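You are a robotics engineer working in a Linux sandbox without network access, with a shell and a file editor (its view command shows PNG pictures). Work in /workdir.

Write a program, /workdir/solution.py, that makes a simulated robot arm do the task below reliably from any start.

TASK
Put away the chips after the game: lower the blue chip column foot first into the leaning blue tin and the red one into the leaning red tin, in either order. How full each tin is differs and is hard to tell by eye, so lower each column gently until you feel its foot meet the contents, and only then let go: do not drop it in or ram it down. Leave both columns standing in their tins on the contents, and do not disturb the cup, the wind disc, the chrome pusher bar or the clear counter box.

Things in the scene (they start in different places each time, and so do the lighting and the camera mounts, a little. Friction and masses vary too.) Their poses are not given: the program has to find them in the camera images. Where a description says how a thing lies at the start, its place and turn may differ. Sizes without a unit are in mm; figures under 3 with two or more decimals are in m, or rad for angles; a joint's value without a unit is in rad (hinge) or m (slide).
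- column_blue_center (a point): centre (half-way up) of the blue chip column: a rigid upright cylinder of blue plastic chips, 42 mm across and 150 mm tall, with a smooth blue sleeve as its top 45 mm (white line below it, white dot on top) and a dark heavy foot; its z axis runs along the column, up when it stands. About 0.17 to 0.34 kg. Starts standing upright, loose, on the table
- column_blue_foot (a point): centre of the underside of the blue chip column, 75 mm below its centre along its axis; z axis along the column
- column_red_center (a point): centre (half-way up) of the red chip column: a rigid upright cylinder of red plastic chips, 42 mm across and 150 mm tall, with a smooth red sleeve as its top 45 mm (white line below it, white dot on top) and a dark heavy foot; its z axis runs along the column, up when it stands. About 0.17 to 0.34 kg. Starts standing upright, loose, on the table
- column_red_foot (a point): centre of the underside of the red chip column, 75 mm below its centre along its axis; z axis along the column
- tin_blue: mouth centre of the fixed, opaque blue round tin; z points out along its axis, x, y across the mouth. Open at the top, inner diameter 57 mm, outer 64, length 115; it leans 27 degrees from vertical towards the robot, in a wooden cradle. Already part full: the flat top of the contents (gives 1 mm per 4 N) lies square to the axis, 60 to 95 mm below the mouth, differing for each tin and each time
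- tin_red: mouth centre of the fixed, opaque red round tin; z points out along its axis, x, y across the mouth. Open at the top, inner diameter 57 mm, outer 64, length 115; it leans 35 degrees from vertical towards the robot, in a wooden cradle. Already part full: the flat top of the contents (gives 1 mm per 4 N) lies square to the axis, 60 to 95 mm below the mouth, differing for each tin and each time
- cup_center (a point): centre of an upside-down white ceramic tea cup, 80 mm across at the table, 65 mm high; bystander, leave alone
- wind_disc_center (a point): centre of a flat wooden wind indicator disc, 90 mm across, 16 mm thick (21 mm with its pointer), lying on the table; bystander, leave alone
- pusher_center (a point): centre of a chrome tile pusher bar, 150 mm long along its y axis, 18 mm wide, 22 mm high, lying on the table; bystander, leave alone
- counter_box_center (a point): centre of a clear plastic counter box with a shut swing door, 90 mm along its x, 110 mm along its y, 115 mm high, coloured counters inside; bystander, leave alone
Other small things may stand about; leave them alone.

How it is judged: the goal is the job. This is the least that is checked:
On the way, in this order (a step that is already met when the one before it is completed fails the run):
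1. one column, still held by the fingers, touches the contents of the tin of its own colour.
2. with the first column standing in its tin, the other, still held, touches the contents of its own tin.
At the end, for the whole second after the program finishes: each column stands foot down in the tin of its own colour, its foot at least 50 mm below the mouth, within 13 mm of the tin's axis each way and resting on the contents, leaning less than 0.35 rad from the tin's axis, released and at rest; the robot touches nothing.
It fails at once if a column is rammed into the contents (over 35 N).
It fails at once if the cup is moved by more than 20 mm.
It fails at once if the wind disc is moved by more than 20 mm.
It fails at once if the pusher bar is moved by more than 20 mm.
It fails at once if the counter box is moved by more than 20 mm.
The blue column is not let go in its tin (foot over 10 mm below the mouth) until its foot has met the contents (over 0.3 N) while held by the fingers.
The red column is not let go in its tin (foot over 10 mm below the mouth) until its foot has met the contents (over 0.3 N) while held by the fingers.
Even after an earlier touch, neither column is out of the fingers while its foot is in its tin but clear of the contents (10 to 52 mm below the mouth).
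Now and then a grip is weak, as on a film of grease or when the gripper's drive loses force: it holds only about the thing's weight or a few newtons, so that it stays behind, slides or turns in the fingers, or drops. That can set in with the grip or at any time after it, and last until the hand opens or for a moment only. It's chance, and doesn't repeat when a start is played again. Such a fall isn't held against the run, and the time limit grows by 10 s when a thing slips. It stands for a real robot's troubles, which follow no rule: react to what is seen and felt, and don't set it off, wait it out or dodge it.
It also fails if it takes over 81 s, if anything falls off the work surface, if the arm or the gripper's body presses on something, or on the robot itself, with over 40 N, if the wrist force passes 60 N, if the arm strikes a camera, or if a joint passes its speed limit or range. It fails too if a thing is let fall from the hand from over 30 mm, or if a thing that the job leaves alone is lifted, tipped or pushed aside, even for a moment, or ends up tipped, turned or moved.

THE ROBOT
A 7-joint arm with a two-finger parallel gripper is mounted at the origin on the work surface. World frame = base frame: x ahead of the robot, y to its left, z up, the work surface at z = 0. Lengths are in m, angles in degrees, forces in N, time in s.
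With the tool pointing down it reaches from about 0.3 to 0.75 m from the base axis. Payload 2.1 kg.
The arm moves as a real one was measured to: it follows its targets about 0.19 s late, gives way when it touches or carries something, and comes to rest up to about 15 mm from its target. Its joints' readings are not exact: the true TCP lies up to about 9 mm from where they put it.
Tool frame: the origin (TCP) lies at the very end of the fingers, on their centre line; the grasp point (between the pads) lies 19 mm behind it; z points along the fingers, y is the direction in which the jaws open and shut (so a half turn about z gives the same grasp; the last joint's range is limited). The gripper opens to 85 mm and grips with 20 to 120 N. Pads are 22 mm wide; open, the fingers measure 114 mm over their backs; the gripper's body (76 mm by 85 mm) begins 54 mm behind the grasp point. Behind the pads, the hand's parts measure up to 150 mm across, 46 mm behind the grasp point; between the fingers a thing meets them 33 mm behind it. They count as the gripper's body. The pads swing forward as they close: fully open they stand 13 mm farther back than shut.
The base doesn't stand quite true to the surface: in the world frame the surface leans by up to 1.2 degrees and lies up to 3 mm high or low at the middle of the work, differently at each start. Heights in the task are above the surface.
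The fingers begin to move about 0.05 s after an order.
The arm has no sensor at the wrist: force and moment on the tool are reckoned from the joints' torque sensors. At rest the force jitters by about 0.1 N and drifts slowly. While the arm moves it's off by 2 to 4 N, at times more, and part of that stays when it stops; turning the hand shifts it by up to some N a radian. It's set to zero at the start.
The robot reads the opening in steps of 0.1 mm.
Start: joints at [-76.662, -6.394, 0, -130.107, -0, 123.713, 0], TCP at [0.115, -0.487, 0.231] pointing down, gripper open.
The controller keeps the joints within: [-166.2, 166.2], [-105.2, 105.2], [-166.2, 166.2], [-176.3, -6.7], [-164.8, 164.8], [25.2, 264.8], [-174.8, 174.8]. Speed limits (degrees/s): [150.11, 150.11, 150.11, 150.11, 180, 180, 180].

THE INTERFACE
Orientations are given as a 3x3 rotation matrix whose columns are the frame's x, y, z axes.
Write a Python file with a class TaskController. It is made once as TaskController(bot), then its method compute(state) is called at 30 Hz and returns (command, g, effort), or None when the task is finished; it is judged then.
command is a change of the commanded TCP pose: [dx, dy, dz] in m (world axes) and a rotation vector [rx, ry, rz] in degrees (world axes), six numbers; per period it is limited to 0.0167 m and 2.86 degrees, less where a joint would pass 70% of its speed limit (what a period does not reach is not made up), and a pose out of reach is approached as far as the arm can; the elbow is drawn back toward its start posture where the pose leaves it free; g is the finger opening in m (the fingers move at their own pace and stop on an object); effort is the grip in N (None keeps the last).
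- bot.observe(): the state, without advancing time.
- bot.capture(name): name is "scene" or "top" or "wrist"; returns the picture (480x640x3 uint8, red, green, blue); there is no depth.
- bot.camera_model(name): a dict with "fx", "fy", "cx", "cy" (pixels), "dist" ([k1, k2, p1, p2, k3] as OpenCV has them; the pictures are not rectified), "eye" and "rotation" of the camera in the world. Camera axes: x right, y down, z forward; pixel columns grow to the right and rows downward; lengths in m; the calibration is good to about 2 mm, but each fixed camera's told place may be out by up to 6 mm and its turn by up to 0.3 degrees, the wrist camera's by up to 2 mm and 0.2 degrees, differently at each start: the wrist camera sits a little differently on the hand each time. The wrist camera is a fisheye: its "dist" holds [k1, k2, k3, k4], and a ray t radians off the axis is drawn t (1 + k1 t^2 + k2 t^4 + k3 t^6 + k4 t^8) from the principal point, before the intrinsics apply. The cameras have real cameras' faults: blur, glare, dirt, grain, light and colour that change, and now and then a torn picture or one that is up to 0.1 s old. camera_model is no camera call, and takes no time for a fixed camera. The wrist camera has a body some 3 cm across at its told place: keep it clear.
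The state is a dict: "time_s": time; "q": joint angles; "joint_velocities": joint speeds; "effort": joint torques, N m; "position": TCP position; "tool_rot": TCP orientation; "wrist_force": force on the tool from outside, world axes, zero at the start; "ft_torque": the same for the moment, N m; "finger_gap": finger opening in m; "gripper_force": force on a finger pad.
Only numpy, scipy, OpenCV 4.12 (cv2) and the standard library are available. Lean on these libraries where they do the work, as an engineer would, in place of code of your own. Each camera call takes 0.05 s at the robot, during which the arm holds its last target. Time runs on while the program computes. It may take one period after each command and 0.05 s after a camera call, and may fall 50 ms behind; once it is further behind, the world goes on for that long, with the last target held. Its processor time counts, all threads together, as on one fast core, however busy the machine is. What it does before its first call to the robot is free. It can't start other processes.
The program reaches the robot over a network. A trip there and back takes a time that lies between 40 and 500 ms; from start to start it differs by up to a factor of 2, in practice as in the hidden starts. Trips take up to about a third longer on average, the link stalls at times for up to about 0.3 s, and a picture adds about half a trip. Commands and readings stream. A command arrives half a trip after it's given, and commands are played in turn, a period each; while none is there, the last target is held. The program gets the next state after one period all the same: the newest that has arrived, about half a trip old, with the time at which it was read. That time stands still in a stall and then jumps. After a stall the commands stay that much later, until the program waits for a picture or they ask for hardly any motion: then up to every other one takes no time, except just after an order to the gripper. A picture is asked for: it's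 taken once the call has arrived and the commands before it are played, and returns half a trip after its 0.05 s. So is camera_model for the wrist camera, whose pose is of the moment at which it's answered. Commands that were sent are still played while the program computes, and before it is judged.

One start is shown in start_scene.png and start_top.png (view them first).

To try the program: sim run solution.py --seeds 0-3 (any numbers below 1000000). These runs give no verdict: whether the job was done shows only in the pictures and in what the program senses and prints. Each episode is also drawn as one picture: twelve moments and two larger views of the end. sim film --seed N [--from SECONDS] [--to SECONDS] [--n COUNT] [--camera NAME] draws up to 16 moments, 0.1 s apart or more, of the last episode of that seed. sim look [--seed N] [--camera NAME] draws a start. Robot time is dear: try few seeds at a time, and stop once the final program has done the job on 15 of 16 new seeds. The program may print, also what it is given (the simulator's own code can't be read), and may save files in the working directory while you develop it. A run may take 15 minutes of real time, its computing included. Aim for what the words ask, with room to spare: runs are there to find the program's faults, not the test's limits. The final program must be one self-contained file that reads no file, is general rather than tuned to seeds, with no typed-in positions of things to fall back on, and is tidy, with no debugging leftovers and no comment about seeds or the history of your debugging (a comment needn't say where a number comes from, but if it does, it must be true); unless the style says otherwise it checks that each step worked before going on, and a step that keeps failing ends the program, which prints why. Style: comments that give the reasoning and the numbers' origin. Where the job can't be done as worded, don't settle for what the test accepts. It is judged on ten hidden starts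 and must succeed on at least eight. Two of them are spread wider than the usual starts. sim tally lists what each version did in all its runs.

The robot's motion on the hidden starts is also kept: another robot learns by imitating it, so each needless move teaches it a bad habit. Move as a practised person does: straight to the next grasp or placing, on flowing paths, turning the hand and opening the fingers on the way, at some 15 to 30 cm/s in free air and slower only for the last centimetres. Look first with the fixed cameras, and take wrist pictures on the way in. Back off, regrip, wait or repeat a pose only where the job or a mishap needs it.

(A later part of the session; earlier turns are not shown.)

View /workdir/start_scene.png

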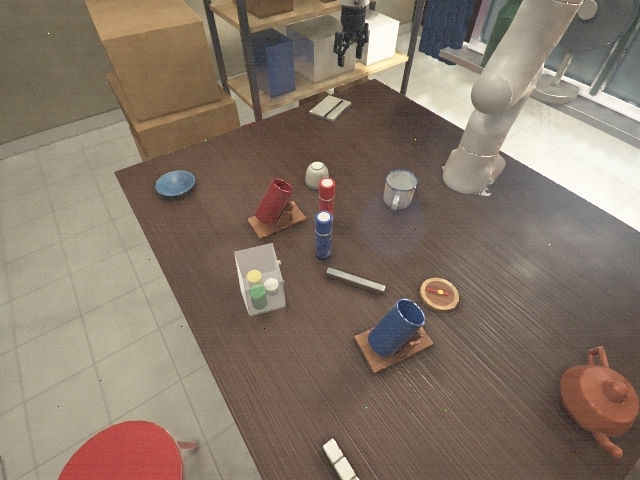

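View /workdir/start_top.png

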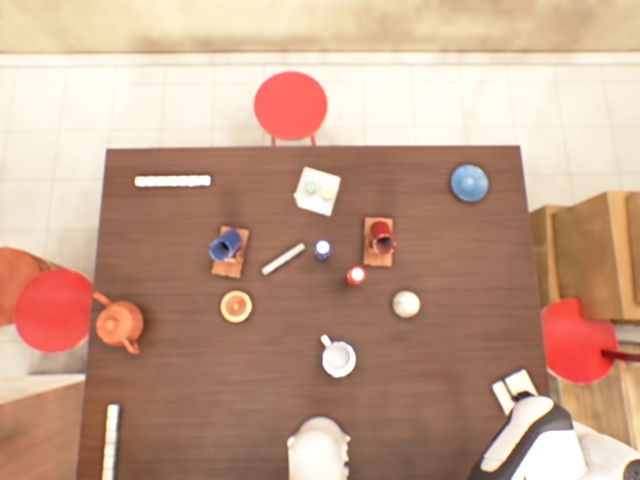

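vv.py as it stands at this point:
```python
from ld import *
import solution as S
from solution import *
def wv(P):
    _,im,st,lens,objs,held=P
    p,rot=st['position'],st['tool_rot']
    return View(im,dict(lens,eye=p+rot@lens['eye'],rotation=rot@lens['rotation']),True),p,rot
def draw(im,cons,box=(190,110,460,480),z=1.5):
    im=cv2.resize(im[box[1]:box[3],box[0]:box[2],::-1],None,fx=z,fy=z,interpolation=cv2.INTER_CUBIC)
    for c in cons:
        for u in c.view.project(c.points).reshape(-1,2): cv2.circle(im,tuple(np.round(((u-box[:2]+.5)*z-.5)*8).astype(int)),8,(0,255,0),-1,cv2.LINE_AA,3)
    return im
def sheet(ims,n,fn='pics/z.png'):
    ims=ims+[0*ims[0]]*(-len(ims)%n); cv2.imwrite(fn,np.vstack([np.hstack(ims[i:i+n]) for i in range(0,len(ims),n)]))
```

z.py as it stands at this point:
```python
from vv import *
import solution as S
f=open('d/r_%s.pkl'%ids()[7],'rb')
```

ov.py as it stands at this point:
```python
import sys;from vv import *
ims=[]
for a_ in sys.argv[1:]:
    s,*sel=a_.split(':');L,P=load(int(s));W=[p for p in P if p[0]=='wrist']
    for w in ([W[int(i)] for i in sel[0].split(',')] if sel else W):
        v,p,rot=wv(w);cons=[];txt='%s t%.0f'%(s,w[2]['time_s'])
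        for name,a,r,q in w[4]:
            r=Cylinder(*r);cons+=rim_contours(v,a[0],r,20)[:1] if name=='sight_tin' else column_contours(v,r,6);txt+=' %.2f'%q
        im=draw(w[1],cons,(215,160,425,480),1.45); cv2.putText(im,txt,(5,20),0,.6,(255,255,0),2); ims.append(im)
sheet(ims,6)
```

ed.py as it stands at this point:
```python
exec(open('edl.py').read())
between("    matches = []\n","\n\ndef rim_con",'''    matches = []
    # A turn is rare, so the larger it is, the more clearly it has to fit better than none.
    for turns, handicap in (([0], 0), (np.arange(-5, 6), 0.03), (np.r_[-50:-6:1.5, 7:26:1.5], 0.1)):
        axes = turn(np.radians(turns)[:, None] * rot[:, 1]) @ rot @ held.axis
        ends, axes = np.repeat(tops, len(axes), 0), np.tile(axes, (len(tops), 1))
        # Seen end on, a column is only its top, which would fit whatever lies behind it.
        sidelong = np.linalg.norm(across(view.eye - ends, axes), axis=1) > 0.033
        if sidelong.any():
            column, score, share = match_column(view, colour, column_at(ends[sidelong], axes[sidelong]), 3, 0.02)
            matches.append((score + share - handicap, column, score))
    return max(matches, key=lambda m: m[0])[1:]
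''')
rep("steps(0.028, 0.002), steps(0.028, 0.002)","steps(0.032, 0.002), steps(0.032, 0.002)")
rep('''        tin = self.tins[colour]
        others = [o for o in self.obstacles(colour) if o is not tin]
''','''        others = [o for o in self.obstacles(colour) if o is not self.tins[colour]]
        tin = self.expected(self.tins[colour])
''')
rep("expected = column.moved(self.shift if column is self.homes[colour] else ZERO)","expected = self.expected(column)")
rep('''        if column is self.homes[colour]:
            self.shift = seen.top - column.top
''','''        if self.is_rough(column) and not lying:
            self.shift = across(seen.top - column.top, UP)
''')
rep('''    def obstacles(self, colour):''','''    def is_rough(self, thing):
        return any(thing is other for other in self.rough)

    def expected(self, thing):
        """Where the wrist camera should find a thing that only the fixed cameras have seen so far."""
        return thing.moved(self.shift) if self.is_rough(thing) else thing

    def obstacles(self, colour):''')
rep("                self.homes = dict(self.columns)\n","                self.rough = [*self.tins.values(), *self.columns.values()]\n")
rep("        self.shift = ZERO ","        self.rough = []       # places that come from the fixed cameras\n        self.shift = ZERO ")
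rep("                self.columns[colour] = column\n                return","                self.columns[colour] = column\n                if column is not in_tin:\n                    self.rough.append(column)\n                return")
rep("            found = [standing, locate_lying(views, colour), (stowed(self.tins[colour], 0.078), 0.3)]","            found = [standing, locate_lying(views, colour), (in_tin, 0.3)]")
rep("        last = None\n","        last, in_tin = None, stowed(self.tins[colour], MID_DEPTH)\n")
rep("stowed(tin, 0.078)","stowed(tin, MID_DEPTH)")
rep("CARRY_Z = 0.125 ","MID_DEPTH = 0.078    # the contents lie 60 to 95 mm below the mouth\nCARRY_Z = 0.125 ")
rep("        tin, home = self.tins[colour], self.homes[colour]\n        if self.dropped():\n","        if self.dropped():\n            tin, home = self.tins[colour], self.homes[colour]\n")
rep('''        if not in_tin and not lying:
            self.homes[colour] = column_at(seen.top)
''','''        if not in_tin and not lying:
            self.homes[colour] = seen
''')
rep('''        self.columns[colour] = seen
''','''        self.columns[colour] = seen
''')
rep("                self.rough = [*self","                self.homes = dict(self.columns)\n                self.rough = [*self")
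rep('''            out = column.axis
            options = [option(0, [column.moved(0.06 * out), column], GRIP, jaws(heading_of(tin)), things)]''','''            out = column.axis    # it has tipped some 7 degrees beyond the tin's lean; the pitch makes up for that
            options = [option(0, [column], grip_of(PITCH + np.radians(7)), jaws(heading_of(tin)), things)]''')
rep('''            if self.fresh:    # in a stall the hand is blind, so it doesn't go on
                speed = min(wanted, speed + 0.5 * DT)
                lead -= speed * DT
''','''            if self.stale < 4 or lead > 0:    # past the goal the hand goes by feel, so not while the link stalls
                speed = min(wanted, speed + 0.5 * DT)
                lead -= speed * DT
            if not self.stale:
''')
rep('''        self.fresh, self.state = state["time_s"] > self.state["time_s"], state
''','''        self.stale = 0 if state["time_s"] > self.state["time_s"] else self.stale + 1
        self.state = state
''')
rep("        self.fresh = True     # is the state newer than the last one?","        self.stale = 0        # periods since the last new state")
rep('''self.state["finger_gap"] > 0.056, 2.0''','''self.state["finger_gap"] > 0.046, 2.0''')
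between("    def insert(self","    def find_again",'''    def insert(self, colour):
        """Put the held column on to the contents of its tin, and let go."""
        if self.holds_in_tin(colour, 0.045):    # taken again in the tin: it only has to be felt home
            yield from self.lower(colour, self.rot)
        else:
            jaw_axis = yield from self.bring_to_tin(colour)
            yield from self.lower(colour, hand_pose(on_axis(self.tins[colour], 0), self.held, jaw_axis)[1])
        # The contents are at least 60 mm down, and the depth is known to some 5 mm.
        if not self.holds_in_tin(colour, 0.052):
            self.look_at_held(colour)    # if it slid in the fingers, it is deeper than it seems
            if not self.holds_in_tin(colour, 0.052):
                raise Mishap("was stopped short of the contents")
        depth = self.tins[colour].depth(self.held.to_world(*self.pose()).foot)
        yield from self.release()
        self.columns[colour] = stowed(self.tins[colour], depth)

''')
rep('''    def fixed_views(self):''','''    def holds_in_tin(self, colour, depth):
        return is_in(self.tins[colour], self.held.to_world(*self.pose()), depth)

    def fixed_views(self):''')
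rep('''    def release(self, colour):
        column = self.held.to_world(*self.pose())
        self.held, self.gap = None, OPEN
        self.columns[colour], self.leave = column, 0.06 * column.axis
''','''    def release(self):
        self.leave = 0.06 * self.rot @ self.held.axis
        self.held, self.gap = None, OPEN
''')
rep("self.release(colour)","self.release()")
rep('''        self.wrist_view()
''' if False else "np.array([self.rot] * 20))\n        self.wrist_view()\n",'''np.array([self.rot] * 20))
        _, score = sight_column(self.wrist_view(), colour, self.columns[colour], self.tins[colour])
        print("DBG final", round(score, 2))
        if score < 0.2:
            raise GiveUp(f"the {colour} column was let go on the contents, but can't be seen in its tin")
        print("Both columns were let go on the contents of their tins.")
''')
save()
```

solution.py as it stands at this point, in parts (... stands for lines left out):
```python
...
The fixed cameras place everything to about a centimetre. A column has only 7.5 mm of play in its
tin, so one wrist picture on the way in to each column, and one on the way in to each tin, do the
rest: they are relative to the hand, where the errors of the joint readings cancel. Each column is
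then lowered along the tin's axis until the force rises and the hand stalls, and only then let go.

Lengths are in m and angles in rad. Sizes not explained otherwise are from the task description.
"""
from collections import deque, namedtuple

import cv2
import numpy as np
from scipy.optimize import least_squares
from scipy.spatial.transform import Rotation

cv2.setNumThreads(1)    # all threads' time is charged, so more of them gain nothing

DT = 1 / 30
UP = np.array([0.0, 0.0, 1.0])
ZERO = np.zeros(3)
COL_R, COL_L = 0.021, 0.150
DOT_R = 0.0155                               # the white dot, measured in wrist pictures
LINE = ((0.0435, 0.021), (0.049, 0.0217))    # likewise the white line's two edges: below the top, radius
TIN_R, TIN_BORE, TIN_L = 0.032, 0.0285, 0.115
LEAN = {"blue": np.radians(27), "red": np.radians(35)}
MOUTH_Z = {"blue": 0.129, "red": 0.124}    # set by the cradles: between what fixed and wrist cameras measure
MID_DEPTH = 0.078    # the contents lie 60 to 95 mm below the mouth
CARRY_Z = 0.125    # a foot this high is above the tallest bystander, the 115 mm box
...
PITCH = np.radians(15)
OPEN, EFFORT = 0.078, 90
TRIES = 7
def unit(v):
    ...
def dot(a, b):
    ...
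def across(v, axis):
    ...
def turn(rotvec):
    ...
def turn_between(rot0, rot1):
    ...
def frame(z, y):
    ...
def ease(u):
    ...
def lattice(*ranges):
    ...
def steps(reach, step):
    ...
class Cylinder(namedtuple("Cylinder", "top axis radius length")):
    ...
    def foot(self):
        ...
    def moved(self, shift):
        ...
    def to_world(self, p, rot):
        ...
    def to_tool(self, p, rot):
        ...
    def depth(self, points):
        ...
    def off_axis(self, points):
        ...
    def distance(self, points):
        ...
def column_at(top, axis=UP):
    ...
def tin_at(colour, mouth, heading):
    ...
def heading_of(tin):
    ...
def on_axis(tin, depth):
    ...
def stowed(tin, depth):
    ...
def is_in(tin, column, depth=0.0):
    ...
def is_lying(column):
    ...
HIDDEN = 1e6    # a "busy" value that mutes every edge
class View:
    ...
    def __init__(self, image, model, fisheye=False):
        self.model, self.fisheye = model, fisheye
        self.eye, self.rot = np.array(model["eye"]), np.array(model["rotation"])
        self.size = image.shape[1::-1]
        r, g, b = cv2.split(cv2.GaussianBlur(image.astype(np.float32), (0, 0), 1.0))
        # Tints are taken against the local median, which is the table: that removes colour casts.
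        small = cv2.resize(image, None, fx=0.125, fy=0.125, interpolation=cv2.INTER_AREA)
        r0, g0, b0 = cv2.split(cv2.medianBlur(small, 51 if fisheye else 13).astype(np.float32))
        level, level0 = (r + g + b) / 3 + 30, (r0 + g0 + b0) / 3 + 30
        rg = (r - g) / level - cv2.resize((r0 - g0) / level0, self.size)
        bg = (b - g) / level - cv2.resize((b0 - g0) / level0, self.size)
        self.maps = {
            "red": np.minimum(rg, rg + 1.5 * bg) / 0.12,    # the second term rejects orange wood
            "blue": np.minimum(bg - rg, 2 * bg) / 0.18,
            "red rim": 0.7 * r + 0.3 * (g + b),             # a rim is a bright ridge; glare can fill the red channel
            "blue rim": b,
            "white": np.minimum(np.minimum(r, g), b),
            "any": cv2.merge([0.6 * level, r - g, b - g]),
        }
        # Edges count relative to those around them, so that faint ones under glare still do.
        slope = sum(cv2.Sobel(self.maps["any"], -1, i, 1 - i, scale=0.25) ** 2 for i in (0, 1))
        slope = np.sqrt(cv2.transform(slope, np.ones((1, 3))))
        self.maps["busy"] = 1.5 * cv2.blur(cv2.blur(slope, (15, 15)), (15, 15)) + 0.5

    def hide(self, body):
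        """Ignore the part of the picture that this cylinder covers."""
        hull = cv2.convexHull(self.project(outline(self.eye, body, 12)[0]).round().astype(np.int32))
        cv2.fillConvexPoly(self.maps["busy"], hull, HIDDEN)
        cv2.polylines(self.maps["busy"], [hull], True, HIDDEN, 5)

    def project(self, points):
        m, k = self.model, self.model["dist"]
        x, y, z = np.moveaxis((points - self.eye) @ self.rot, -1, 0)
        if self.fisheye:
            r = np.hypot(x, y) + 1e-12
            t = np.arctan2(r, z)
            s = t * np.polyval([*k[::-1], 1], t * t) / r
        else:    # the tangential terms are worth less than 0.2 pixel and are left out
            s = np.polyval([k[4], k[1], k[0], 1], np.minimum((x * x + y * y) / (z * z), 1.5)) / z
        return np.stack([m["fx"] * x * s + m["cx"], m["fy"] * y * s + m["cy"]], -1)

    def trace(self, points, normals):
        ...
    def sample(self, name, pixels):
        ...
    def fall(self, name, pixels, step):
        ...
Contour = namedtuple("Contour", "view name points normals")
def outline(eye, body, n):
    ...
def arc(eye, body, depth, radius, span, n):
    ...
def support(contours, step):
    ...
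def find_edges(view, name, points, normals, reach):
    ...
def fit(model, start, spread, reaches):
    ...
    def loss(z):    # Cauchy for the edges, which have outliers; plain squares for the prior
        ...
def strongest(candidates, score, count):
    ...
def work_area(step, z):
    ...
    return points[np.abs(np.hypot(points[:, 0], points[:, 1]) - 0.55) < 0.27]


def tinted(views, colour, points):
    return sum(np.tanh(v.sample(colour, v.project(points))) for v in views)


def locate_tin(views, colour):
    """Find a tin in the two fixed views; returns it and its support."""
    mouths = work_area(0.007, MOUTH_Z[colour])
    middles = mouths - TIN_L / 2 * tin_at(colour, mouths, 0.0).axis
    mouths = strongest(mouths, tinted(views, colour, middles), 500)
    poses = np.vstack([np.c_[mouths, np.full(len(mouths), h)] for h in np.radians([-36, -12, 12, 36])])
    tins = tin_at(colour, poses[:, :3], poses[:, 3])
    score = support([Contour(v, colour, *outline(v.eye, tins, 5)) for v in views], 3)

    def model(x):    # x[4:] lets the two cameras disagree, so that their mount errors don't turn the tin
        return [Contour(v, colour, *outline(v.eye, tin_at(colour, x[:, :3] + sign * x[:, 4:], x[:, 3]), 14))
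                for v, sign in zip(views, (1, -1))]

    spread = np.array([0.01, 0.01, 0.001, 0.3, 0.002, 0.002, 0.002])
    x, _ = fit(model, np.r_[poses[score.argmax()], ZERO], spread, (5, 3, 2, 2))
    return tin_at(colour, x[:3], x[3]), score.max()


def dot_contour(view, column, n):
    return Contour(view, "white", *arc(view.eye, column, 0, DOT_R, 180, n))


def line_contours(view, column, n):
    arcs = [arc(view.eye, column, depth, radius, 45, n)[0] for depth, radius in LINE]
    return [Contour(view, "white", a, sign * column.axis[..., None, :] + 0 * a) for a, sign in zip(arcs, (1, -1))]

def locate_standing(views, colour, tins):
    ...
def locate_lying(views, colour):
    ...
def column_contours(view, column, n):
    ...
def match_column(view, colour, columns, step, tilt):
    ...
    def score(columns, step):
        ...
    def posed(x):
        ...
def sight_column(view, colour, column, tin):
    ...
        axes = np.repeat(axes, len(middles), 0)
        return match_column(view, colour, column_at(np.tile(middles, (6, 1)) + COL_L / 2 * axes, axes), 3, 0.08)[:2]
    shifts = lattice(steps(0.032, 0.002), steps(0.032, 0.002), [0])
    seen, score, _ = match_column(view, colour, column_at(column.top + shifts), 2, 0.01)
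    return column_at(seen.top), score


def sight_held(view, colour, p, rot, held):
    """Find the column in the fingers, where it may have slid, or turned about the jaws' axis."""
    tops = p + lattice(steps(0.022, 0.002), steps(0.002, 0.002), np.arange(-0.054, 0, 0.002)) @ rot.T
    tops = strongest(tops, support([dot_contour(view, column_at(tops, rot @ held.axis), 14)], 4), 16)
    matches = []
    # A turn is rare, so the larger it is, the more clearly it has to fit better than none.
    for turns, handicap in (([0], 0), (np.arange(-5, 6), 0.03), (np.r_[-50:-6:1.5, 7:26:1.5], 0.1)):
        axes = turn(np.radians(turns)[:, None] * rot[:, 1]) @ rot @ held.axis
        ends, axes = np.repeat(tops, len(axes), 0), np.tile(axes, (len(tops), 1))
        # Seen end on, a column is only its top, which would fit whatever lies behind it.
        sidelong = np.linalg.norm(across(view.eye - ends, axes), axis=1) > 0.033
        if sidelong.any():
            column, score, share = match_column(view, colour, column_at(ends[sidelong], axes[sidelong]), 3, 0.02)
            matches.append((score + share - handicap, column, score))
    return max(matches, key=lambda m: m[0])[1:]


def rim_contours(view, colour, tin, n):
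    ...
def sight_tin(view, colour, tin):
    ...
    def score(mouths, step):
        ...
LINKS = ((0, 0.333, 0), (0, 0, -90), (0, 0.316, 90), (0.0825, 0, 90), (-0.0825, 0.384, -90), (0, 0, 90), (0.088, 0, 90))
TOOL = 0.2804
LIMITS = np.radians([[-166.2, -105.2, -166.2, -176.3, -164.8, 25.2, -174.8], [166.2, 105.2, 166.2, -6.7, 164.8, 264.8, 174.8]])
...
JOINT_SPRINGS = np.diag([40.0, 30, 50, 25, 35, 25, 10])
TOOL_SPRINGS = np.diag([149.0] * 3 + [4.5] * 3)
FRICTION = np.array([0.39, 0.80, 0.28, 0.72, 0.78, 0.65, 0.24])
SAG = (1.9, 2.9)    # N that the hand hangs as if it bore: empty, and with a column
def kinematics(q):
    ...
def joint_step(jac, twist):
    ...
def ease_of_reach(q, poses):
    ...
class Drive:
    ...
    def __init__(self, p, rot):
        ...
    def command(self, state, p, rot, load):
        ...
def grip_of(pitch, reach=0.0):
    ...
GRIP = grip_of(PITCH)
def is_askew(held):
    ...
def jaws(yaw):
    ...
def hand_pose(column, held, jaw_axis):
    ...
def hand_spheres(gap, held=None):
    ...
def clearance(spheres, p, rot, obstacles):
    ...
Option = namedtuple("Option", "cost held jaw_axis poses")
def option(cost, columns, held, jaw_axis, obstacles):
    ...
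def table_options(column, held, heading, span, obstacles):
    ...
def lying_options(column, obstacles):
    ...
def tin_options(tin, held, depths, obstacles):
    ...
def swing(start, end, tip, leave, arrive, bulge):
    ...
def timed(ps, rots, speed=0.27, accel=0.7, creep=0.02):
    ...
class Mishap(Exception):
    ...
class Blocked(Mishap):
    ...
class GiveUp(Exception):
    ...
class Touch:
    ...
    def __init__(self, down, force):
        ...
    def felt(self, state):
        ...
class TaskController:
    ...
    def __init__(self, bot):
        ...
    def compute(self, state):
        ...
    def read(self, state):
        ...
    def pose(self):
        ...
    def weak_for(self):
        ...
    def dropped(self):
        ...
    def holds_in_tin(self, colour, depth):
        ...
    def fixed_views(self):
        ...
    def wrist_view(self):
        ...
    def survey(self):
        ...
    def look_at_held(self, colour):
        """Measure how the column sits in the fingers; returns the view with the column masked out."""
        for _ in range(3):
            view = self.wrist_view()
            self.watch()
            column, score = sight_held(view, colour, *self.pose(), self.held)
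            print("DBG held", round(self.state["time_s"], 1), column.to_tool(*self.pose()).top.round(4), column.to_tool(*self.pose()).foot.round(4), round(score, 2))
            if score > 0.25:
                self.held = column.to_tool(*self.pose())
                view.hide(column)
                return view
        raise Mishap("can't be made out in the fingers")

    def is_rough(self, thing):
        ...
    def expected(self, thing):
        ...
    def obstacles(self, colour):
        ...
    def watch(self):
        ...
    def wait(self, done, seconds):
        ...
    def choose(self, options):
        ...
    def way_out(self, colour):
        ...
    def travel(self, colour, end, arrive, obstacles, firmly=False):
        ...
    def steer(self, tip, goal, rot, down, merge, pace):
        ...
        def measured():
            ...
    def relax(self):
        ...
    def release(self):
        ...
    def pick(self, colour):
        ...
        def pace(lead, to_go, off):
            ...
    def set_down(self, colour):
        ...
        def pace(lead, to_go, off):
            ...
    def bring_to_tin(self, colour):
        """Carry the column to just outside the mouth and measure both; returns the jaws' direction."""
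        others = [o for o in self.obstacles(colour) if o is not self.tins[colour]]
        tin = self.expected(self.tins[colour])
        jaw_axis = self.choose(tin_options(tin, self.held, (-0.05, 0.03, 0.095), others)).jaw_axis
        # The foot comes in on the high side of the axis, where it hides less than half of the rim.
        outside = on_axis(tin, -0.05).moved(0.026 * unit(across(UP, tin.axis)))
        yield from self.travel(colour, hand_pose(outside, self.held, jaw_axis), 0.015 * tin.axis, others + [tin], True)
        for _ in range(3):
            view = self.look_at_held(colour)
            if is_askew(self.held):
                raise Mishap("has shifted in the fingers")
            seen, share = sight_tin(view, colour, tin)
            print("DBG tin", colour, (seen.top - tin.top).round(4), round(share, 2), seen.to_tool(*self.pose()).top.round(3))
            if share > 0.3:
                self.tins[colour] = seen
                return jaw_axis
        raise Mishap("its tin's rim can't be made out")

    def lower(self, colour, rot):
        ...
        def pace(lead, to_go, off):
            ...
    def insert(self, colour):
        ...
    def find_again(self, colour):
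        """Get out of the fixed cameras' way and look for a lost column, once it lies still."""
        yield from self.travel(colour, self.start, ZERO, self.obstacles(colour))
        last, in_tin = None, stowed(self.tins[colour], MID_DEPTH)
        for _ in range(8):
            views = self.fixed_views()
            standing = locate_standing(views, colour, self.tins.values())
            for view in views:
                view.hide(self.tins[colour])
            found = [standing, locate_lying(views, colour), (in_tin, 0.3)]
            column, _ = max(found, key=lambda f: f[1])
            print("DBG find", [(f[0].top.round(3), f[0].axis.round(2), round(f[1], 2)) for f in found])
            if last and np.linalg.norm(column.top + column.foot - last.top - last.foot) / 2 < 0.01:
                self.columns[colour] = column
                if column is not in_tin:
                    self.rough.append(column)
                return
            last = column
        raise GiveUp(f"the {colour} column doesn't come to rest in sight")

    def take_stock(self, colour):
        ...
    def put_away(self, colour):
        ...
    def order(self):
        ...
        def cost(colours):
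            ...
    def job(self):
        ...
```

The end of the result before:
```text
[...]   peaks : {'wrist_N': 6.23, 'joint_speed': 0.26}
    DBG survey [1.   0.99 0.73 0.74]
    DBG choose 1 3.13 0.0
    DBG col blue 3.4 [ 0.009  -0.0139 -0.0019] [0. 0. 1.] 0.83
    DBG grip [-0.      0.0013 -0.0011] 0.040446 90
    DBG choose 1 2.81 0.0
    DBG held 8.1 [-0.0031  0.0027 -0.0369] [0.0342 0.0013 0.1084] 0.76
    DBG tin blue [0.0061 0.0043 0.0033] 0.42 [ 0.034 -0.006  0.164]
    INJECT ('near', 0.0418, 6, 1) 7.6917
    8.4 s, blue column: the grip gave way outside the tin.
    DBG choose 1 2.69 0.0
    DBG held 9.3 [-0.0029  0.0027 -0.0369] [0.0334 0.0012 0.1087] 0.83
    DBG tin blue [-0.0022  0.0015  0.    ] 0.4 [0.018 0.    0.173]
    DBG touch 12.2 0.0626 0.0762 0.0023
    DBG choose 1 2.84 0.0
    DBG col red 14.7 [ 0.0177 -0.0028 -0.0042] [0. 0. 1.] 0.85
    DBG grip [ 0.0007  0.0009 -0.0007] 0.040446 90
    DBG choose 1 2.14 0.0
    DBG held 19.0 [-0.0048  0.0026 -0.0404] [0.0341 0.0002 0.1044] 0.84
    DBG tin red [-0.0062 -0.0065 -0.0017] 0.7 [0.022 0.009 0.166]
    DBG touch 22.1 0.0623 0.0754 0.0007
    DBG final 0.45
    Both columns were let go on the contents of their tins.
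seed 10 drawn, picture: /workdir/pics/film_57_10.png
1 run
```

```bash
cd /workdir; sed -i 's/(215,160,425,480),1.45/(170,100,470,480),1.25/; s/sheet(ims,6)/sheet(ims,5)/' ov.py; python3 ov.py 3:2,3,4 8:3,4,5,6,7 10:5 2:7; sim film --seed 8 --from 6 --to 16 --n 12; sim film --seed 3 --from 9.5 --to 16 --n 12
```

View /workdir/pics/z.png

```text
picture: /workdir/pics/part_1_8.png
picture: /workdir/pics/part_2_3.png
```

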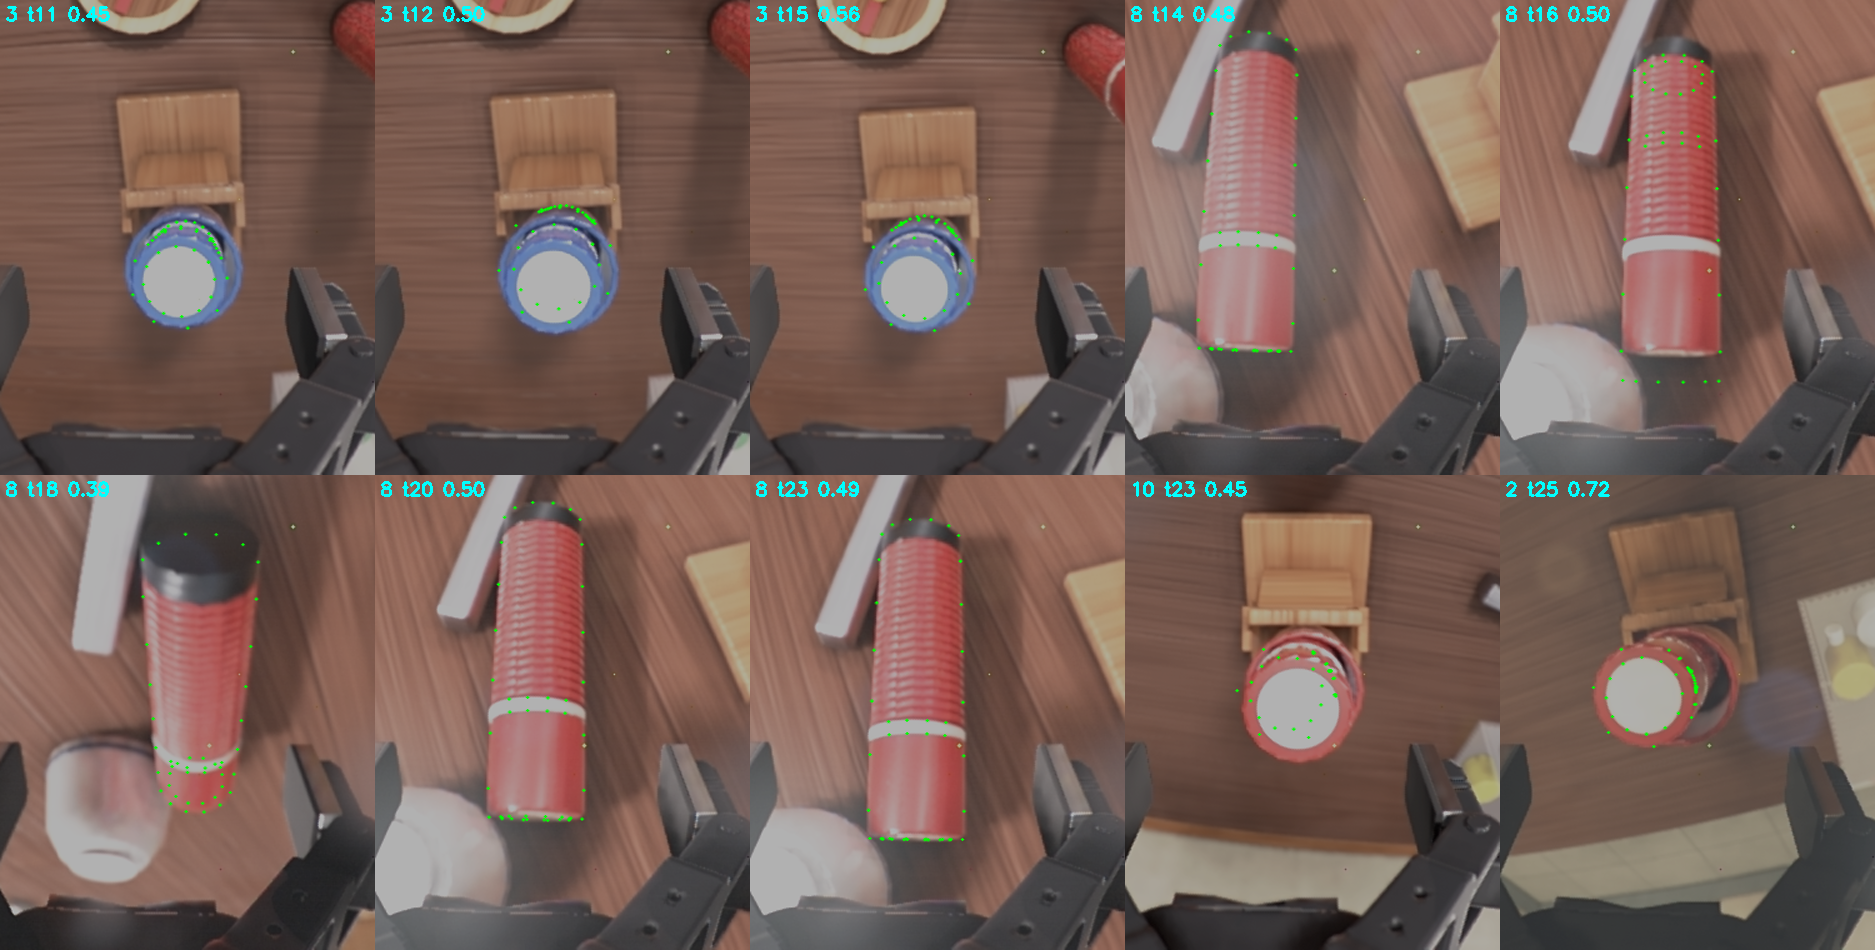

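```bash
cd /workdir; cat > hd.py <<'E'
import sys;from vv import *
ims=[]
for s in map(int,sys.argv[1:]):
    L,P=load(s);seen=set()
    for w in P:
        for name,a,r,q in w[4]:
            if name=='sight_tin' and a[0] not in seen:
                seen.add(a[0]);v,p,rot=wv(w);t=Cylinder(*r);h=heading_of(t)
                g=lattice(np.linspace(-.07,.07,140),np.linspace(-.07,.09,160),[0])[:,[1,0,2]]@turn(h*UP).T+np.r_[t.top[:2],t.top[2]-.117]
                u=v.project(g).reshape(160,140,2).astype(np.float32);im=cv2.remap(w[1],u,None,cv2.INTER_LINEAR)
                G=cv2.GaussianBlur(im[:70].astype(np.float32).sum(2),(0,0),1.2);gx,gy=cv2.Sobel(G,-1,1,0),cv2.Sobel(G,-1,0,1);z=(gx+1j*gy);e=np.degrees(np.angle((z**4/(abs(z)+1e-6)**1.5).sum()))/4
                im=cv2.resize(im[...,::-1],None,fx=1.6,fy=1.6);cv2.putText(im,'%d %s %.0f e%.1f'%(s,a[0],np.degrees(h),e),(2,15),0,.55,(255,255,0),2);ims.append(im)
sheet(ims,8)
E
python3 hd.py 2 3 4 5 6 7 10
```

View /workdir/pics/z.png

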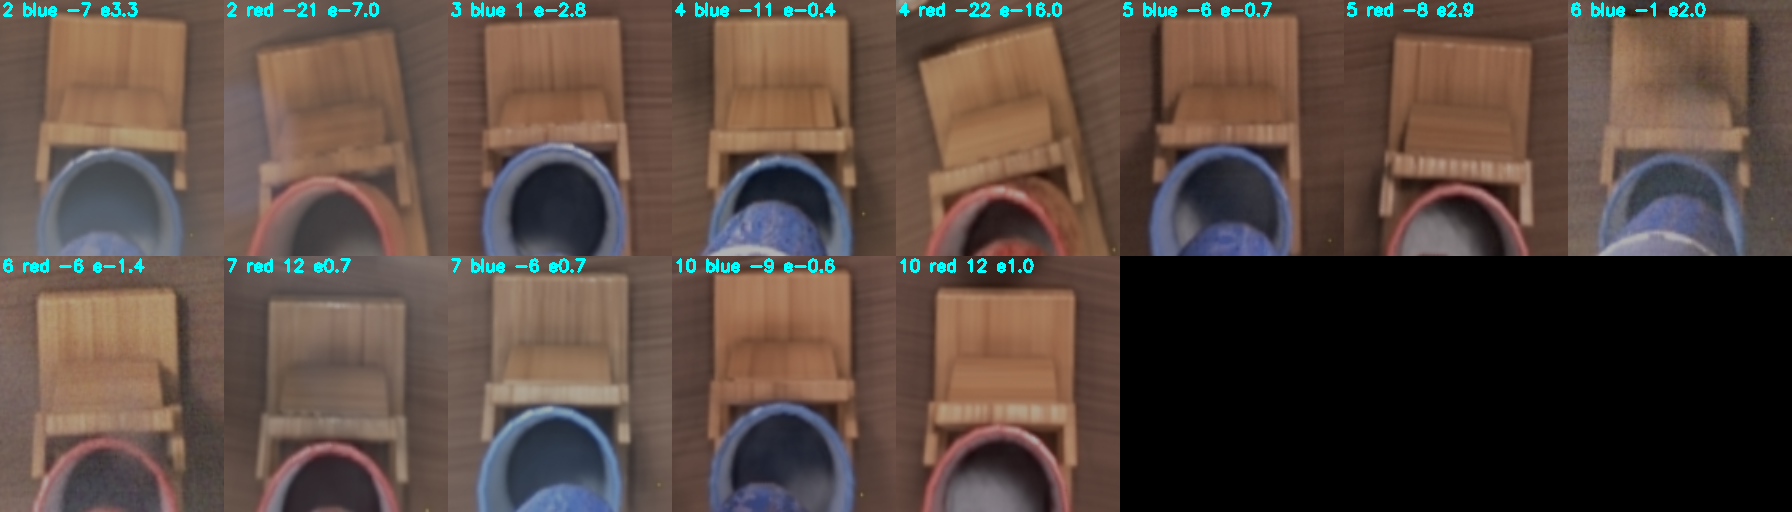

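```bash
cd /workdir; cat > z.py <<'E'
from vv import *
import os
fs=sorted(glob.glob('d/s*.pkl'),key=os.path.getmtime)
D=[pickle.load(open(f,'rb')) for f in fs];ims=[]
for c in LEAN:
  for n,k in (('scene',0),('top',1)):
    acc=[]
    for d in D:
        V=[View(d[m],d[m+'_m']) for m in ('scene','top')];t,_=locate_tin(V,c);h=heading_of(t)
        g=lattice(np.linspace(-.08,.08,161),np.linspace(-.1,.13,231),[0])[:,[1,0,2]]@turn(h*UP).T+np.r_[t.top[:2],t.top[2]-.117]
        acc.append(cv2.remap(d[n],V[k].project(g).reshape(231,161,2).astype(np.float32),None,cv2.INTER_LINEAR))
    im=cv2.resize(np.mean(acc,0).astype(np.uint8)[...,::-1],None,fx=2.5,fy=2.5)
    for y in range(0,231,10): cv2.line(im,(0,int(y*2.5)),(8,int(y*2.5)),(0,255,0));cv2.putText(im,str(y-100),(10,int(y*2.5)+4),0,.35,(0,255,0))
    for x in range(0,161,10): cv2.line(im,(int(x*2.5),0),(int(x*2.5),8+8*(x==80)),(0,255,0))
    ims.append(im)
sheet(ims,4)
E
python3 z.py
```

View /workdir/pics/z.png

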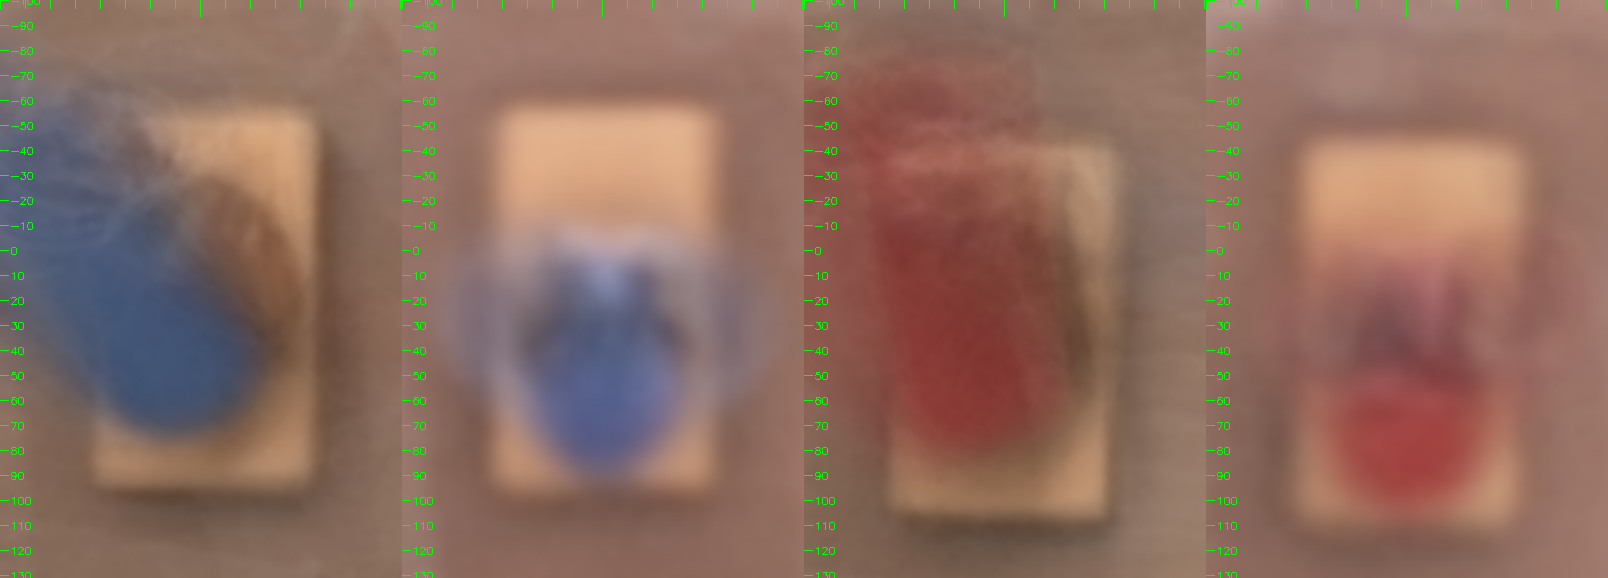

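```bash
cd /workdir; cat > ed.py <<'E'
exec(open('edl.py').read())
rep('''            "white": np.minimum(''','''            "wood": r - 0.6 * b,                            # a cradle is lighter and yellower than the table
            "white": np.minimum(''')
between("    def hide(self, body):","    def project(",'''    def without(self, body):
        """This view, ignoring the part of the picture that a cylinder covers."""
        hull = cv2.convexHull(self.project(outline(self.eye, body, 12)[0]).round().astype(np.int32))
        busy = cv2.fillConvexPoly(self.maps["busy"].copy(), hull, HIDDEN)
        view = copy(self)
        view.maps = dict(self.maps, busy=cv2.polylines(busy, [hull], True, HIDDEN, 3))
        return view

''')
rep("from collections import deque, namedtuple\n","from collections import deque, namedtuple\nfrom copy import copy\n")
rep("                view.hide(column)\n                return view","                return view.without(column)")
rep('''            for view in views:
                view.hide(self.tins[colour])
''','''            views = [view.without(self.tins[colour]) for view in views]
''')
rep("CARRY_Z = 0.125 ","""# A cradle's base plate, measured in rectified pictures: half length, half width, how far its middle
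# lies toward the robot from the tin's lower end, and how far its top lies below the mouth.
PLATE_L, PLATE_W, PLATE_SHIFT, PLATE_DROP = 0.076, 0.044, 0.033, 0.117
CARRY_Z = 0.125 """)
rep("def locate_tin(views, colour):",'''def plate_contour(view, colour, mouths, headings, n):
    s = (2 * np.arange(n) + 1) / n - 1
    one = np.ones(n)
    along, side = np.r_[s, s, -one, one], np.r_[-one, one, s, s]
    ahead = np.stack([np.cos(headings), np.sin(headings), 0 * headings], -1)[:, None]
    left = np.cross(UP, ahead)
    middles = mouths[:, None] + (TIN_L * np.sin(LEAN[colour]) - PLATE_SHIFT) * ahead - PLATE_DROP * UP
    return Contour(view, "wood", middles + PLATE_L * along[:, None] * ahead + PLATE_W * side[:, None] * left,
                   np.trunc(along)[:, None] * ahead + np.trunc(side)[:, None] * left)


def aim_by_cradle(views, colour, tin, reach):
    """The tin turned as its cradle is: the plate's straight edges tell that far better than the tube.

    Each view may see the plate a little shifted. Too faint a plate leaves the tin as it is."""
    views = [view.without(tin) for view in views]
    headings, shifts = heading_of(tin) + np.radians(steps(reach, 3)), lattice(steps(0.012, 0.003), steps(0.012, 0.003), [0])
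    mouths, angles = tin.top + np.tile(shifts, (len(headings), 1)), np.repeat(headings, len(shifts))
    scores = np.array([support([plate_contour(v, colour, mouths, angles, 7)], 2).reshape(len(headings), -1) for v in views])
    best = scores.max(2).sum(0).argmax()

    def model(x):
        return [plate_contour(v, colour, tin.top + x[:, 1 + 3 * i:4 + 3 * i], x[:, 0], 20) for i, v in enumerate(views)]

    x, share = fit(model, np.r_[headings[best], shifts[scores[:, best].argmax(1)].ravel()],
                   np.r_[0.05, [0.004] * 3 * len(views)], (3, 2, 2))
    print("DBG cradle", colour, np.degrees([heading_of(tin), x[0]]).round(1), round(share, 2))
    return tin_at(colour, tin.top, x[0]) if share > 0.25 else tin


def locate_tin(views, colour):''')
between("    def model(x):    # x[4:]","\n\ndef dot_contour",'''    def model(x):    # x[4:] lets the two cameras disagree, as their mounts do
        return [Contour(v, colour, *outline(v.eye, tin_at(colour, x[:, :3] + sign * x[:, 4:], x[:, 3]), 14))
                for v, sign in zip(views, (1, -1))]

    spread = np.array([0.01, 0.01, 0.002, 0.3, 0.003, 0.003, 0.003])
    x, _ = fit(model, np.r_[poses[score.argmax()], ZERO], spread, (5, 3, 2))
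    x[3], spread[3] = heading_of(aim_by_cradle(views, colour, tin_at(colour, x[:3], x[3]), 24)), 1e-3
    x, _ = fit(model, x, spread, (3, 2))
    return tin_at(colour, x[:3], x[3]), score.max()
''')
rep("                self.tins[colour] = seen\n","                self.tins[colour] = aim_by_cradle([view], colour, seen, 9)\n")
save()
E
python3 ed.py; cat > z.py <<'E'
from vv import *
import os,time
for s in (2,3,4,5,6,7,10):
    L,P=load(s);V=[View(p[1],p[3]) for p in P[:2]];seen=set()
    for w in P:
        for name,a,r,q in w[4]:
            if name=='sight_held': col=Cylinder(*r)
            if name=='sight_tin' and a[0] not in seen:
                seen.add(a[0]);v,p,rot=wv(w);t=Cylinder(*r);print(s,end=' ');T=locate_tin(V,a[0])[0]
                print('     ',end='');aim_by_cradle([v.without(col)],a[0],T._replace(top=t.top),9);print('      ',t.top-T.top)
fs=sorted(glob.glob('d/s*.pkl'),key=os.path.getmtime)
for f in fs[12:]:
    d=pickle.load(open(f,'rb'));V=[View(d[n],d[n+'_m']) for n in ('scene','top')]
    t0=time.process_time();[locate_tin(V,c) for c in LEAN]
print(time.process_time()-t0)
E
python3 z.py
```

```text
2 DBG cradle blue [ -8.4 -11.4] 0.71
     DBG cradle blue [-11.4 -11.2] 0.5
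       [ 0.0147 -0.0093  0.0037]
2 DBG cradle red [-19.6 -13.1] 0.76
     DBG cradle red [-13.1 -11.5] 0.61
       [ 0.0133 -0.0106  0.0017]
3 DBG cradle blue [1.2 2.4] 0.63
     DBG cradle blue [2.4 4.4] 0.57
       [ 0.0059 -0.007   0.0002]
4 DBG cradle blue [-11.  -11.7] 0.72
     DBG cradle blue [-11.7 -10.8] 0.41
       [ 0.019  -0.0013  0.0119]
4 DBG cradle red [-20.2  -9.4] 0.71
     DBG cradle red [-9.4 -7.8] 0.56
       [ 0.0178 -0.0039  0.0041]
5 DBG cradle blue [-5.9 -5.7] 0.71
     DBG cradle blue [-5.7 -4.8] 0.62
       [ 0.0058 -0.0087 -0.0023]
5 DBG cradle red [ -8.8 -12.6] 0.68
     DBG cradle red [-12.6 -12.1] 0.56
       [0.0141 0.0003 0.0084]
6 DBG cradle blue [-1.1 -2.6] 0.73
     DBG cradle blue [-2.6 -1.1] 0.51
       [ 0.0151 -0.0035  0.0075]
6 DBG cradle red [-5.9 -4.6] 0.68
     DBG cradle red [-4.6 -3.3] 0.6
       [ 0.0108 -0.0061  0.0047]
7 DBG cradle red [11.6  9.2] 0.7
     DBG cradle red [ 9.2 11.5] 0.55
       [ 0.0172 -0.0007  0.0126]
7 DBG cradle blue [-5.6 -8.2] 0.68
     DBG cradle blue [-8.2 -6.1] 0.52
       [ 0.0123 -0.0078  0.0027]
10 DBG cradle blue [-9.7 -9.9] 0.74
     DBG cradle blue [-9.9 -8. ] 0.51
       [ 0.0162 -0.0081  0.0062]
10 DBG cradle red [12.2  9.5] 0.72
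     DBG cradle red [ 9.5 11.6] 0.55
       [ 0.0128 -0.0087  0.0008]
DBG cradle blue [-9.7 -9.8] 0.75
DBG cradle red [12.9  9.6] 0.73
DBG cradle blue [-5.5 -6.5] 0.71
DBG cradle red [-15.9 -14.2] 0.67
DBG cradle blue [10.3 10.8] 0.72
DBG cradle red [9.  6.2] 0.75
DBG cradle blue [ -7.7 -13. ] 0.71
DBG cradle red [-1.8 -4.5] 0.67
DBG cradle blue [-7.2 -4.1] 0.79
DBG cradle red [8.5 9.9] 0.66
DBG cradle blue [ 2.9 -3.7] 0.61
DBG cradle red [3.1 3.2] 0.61
DBG cradle blue [-16.3 -11.8] 0.62
DBG cradle red [6.4 1.5] 0.64
DBG cradle blue [-18.4 -12.3] 0.78
DBG cradle red [3.5 1.3] 0.66
DBG cradle blue [-10.1 -11.5] 0.69
DBG cradle red [-15.8 -10.8] 0.78
DBG cradle blue [-1.7  0.7] 0.75
DBG cradle red [14.  13.9] 0.73
DBG cradle blue [-4.5  4.6] 0.66
DBG cradle red [8.7 9.7] 0.71
DBG cradle blue [-11.  -11.1] 0.68
DBG cradle red [-18.8  -8.5] 0.78
0.09067520000000018
```

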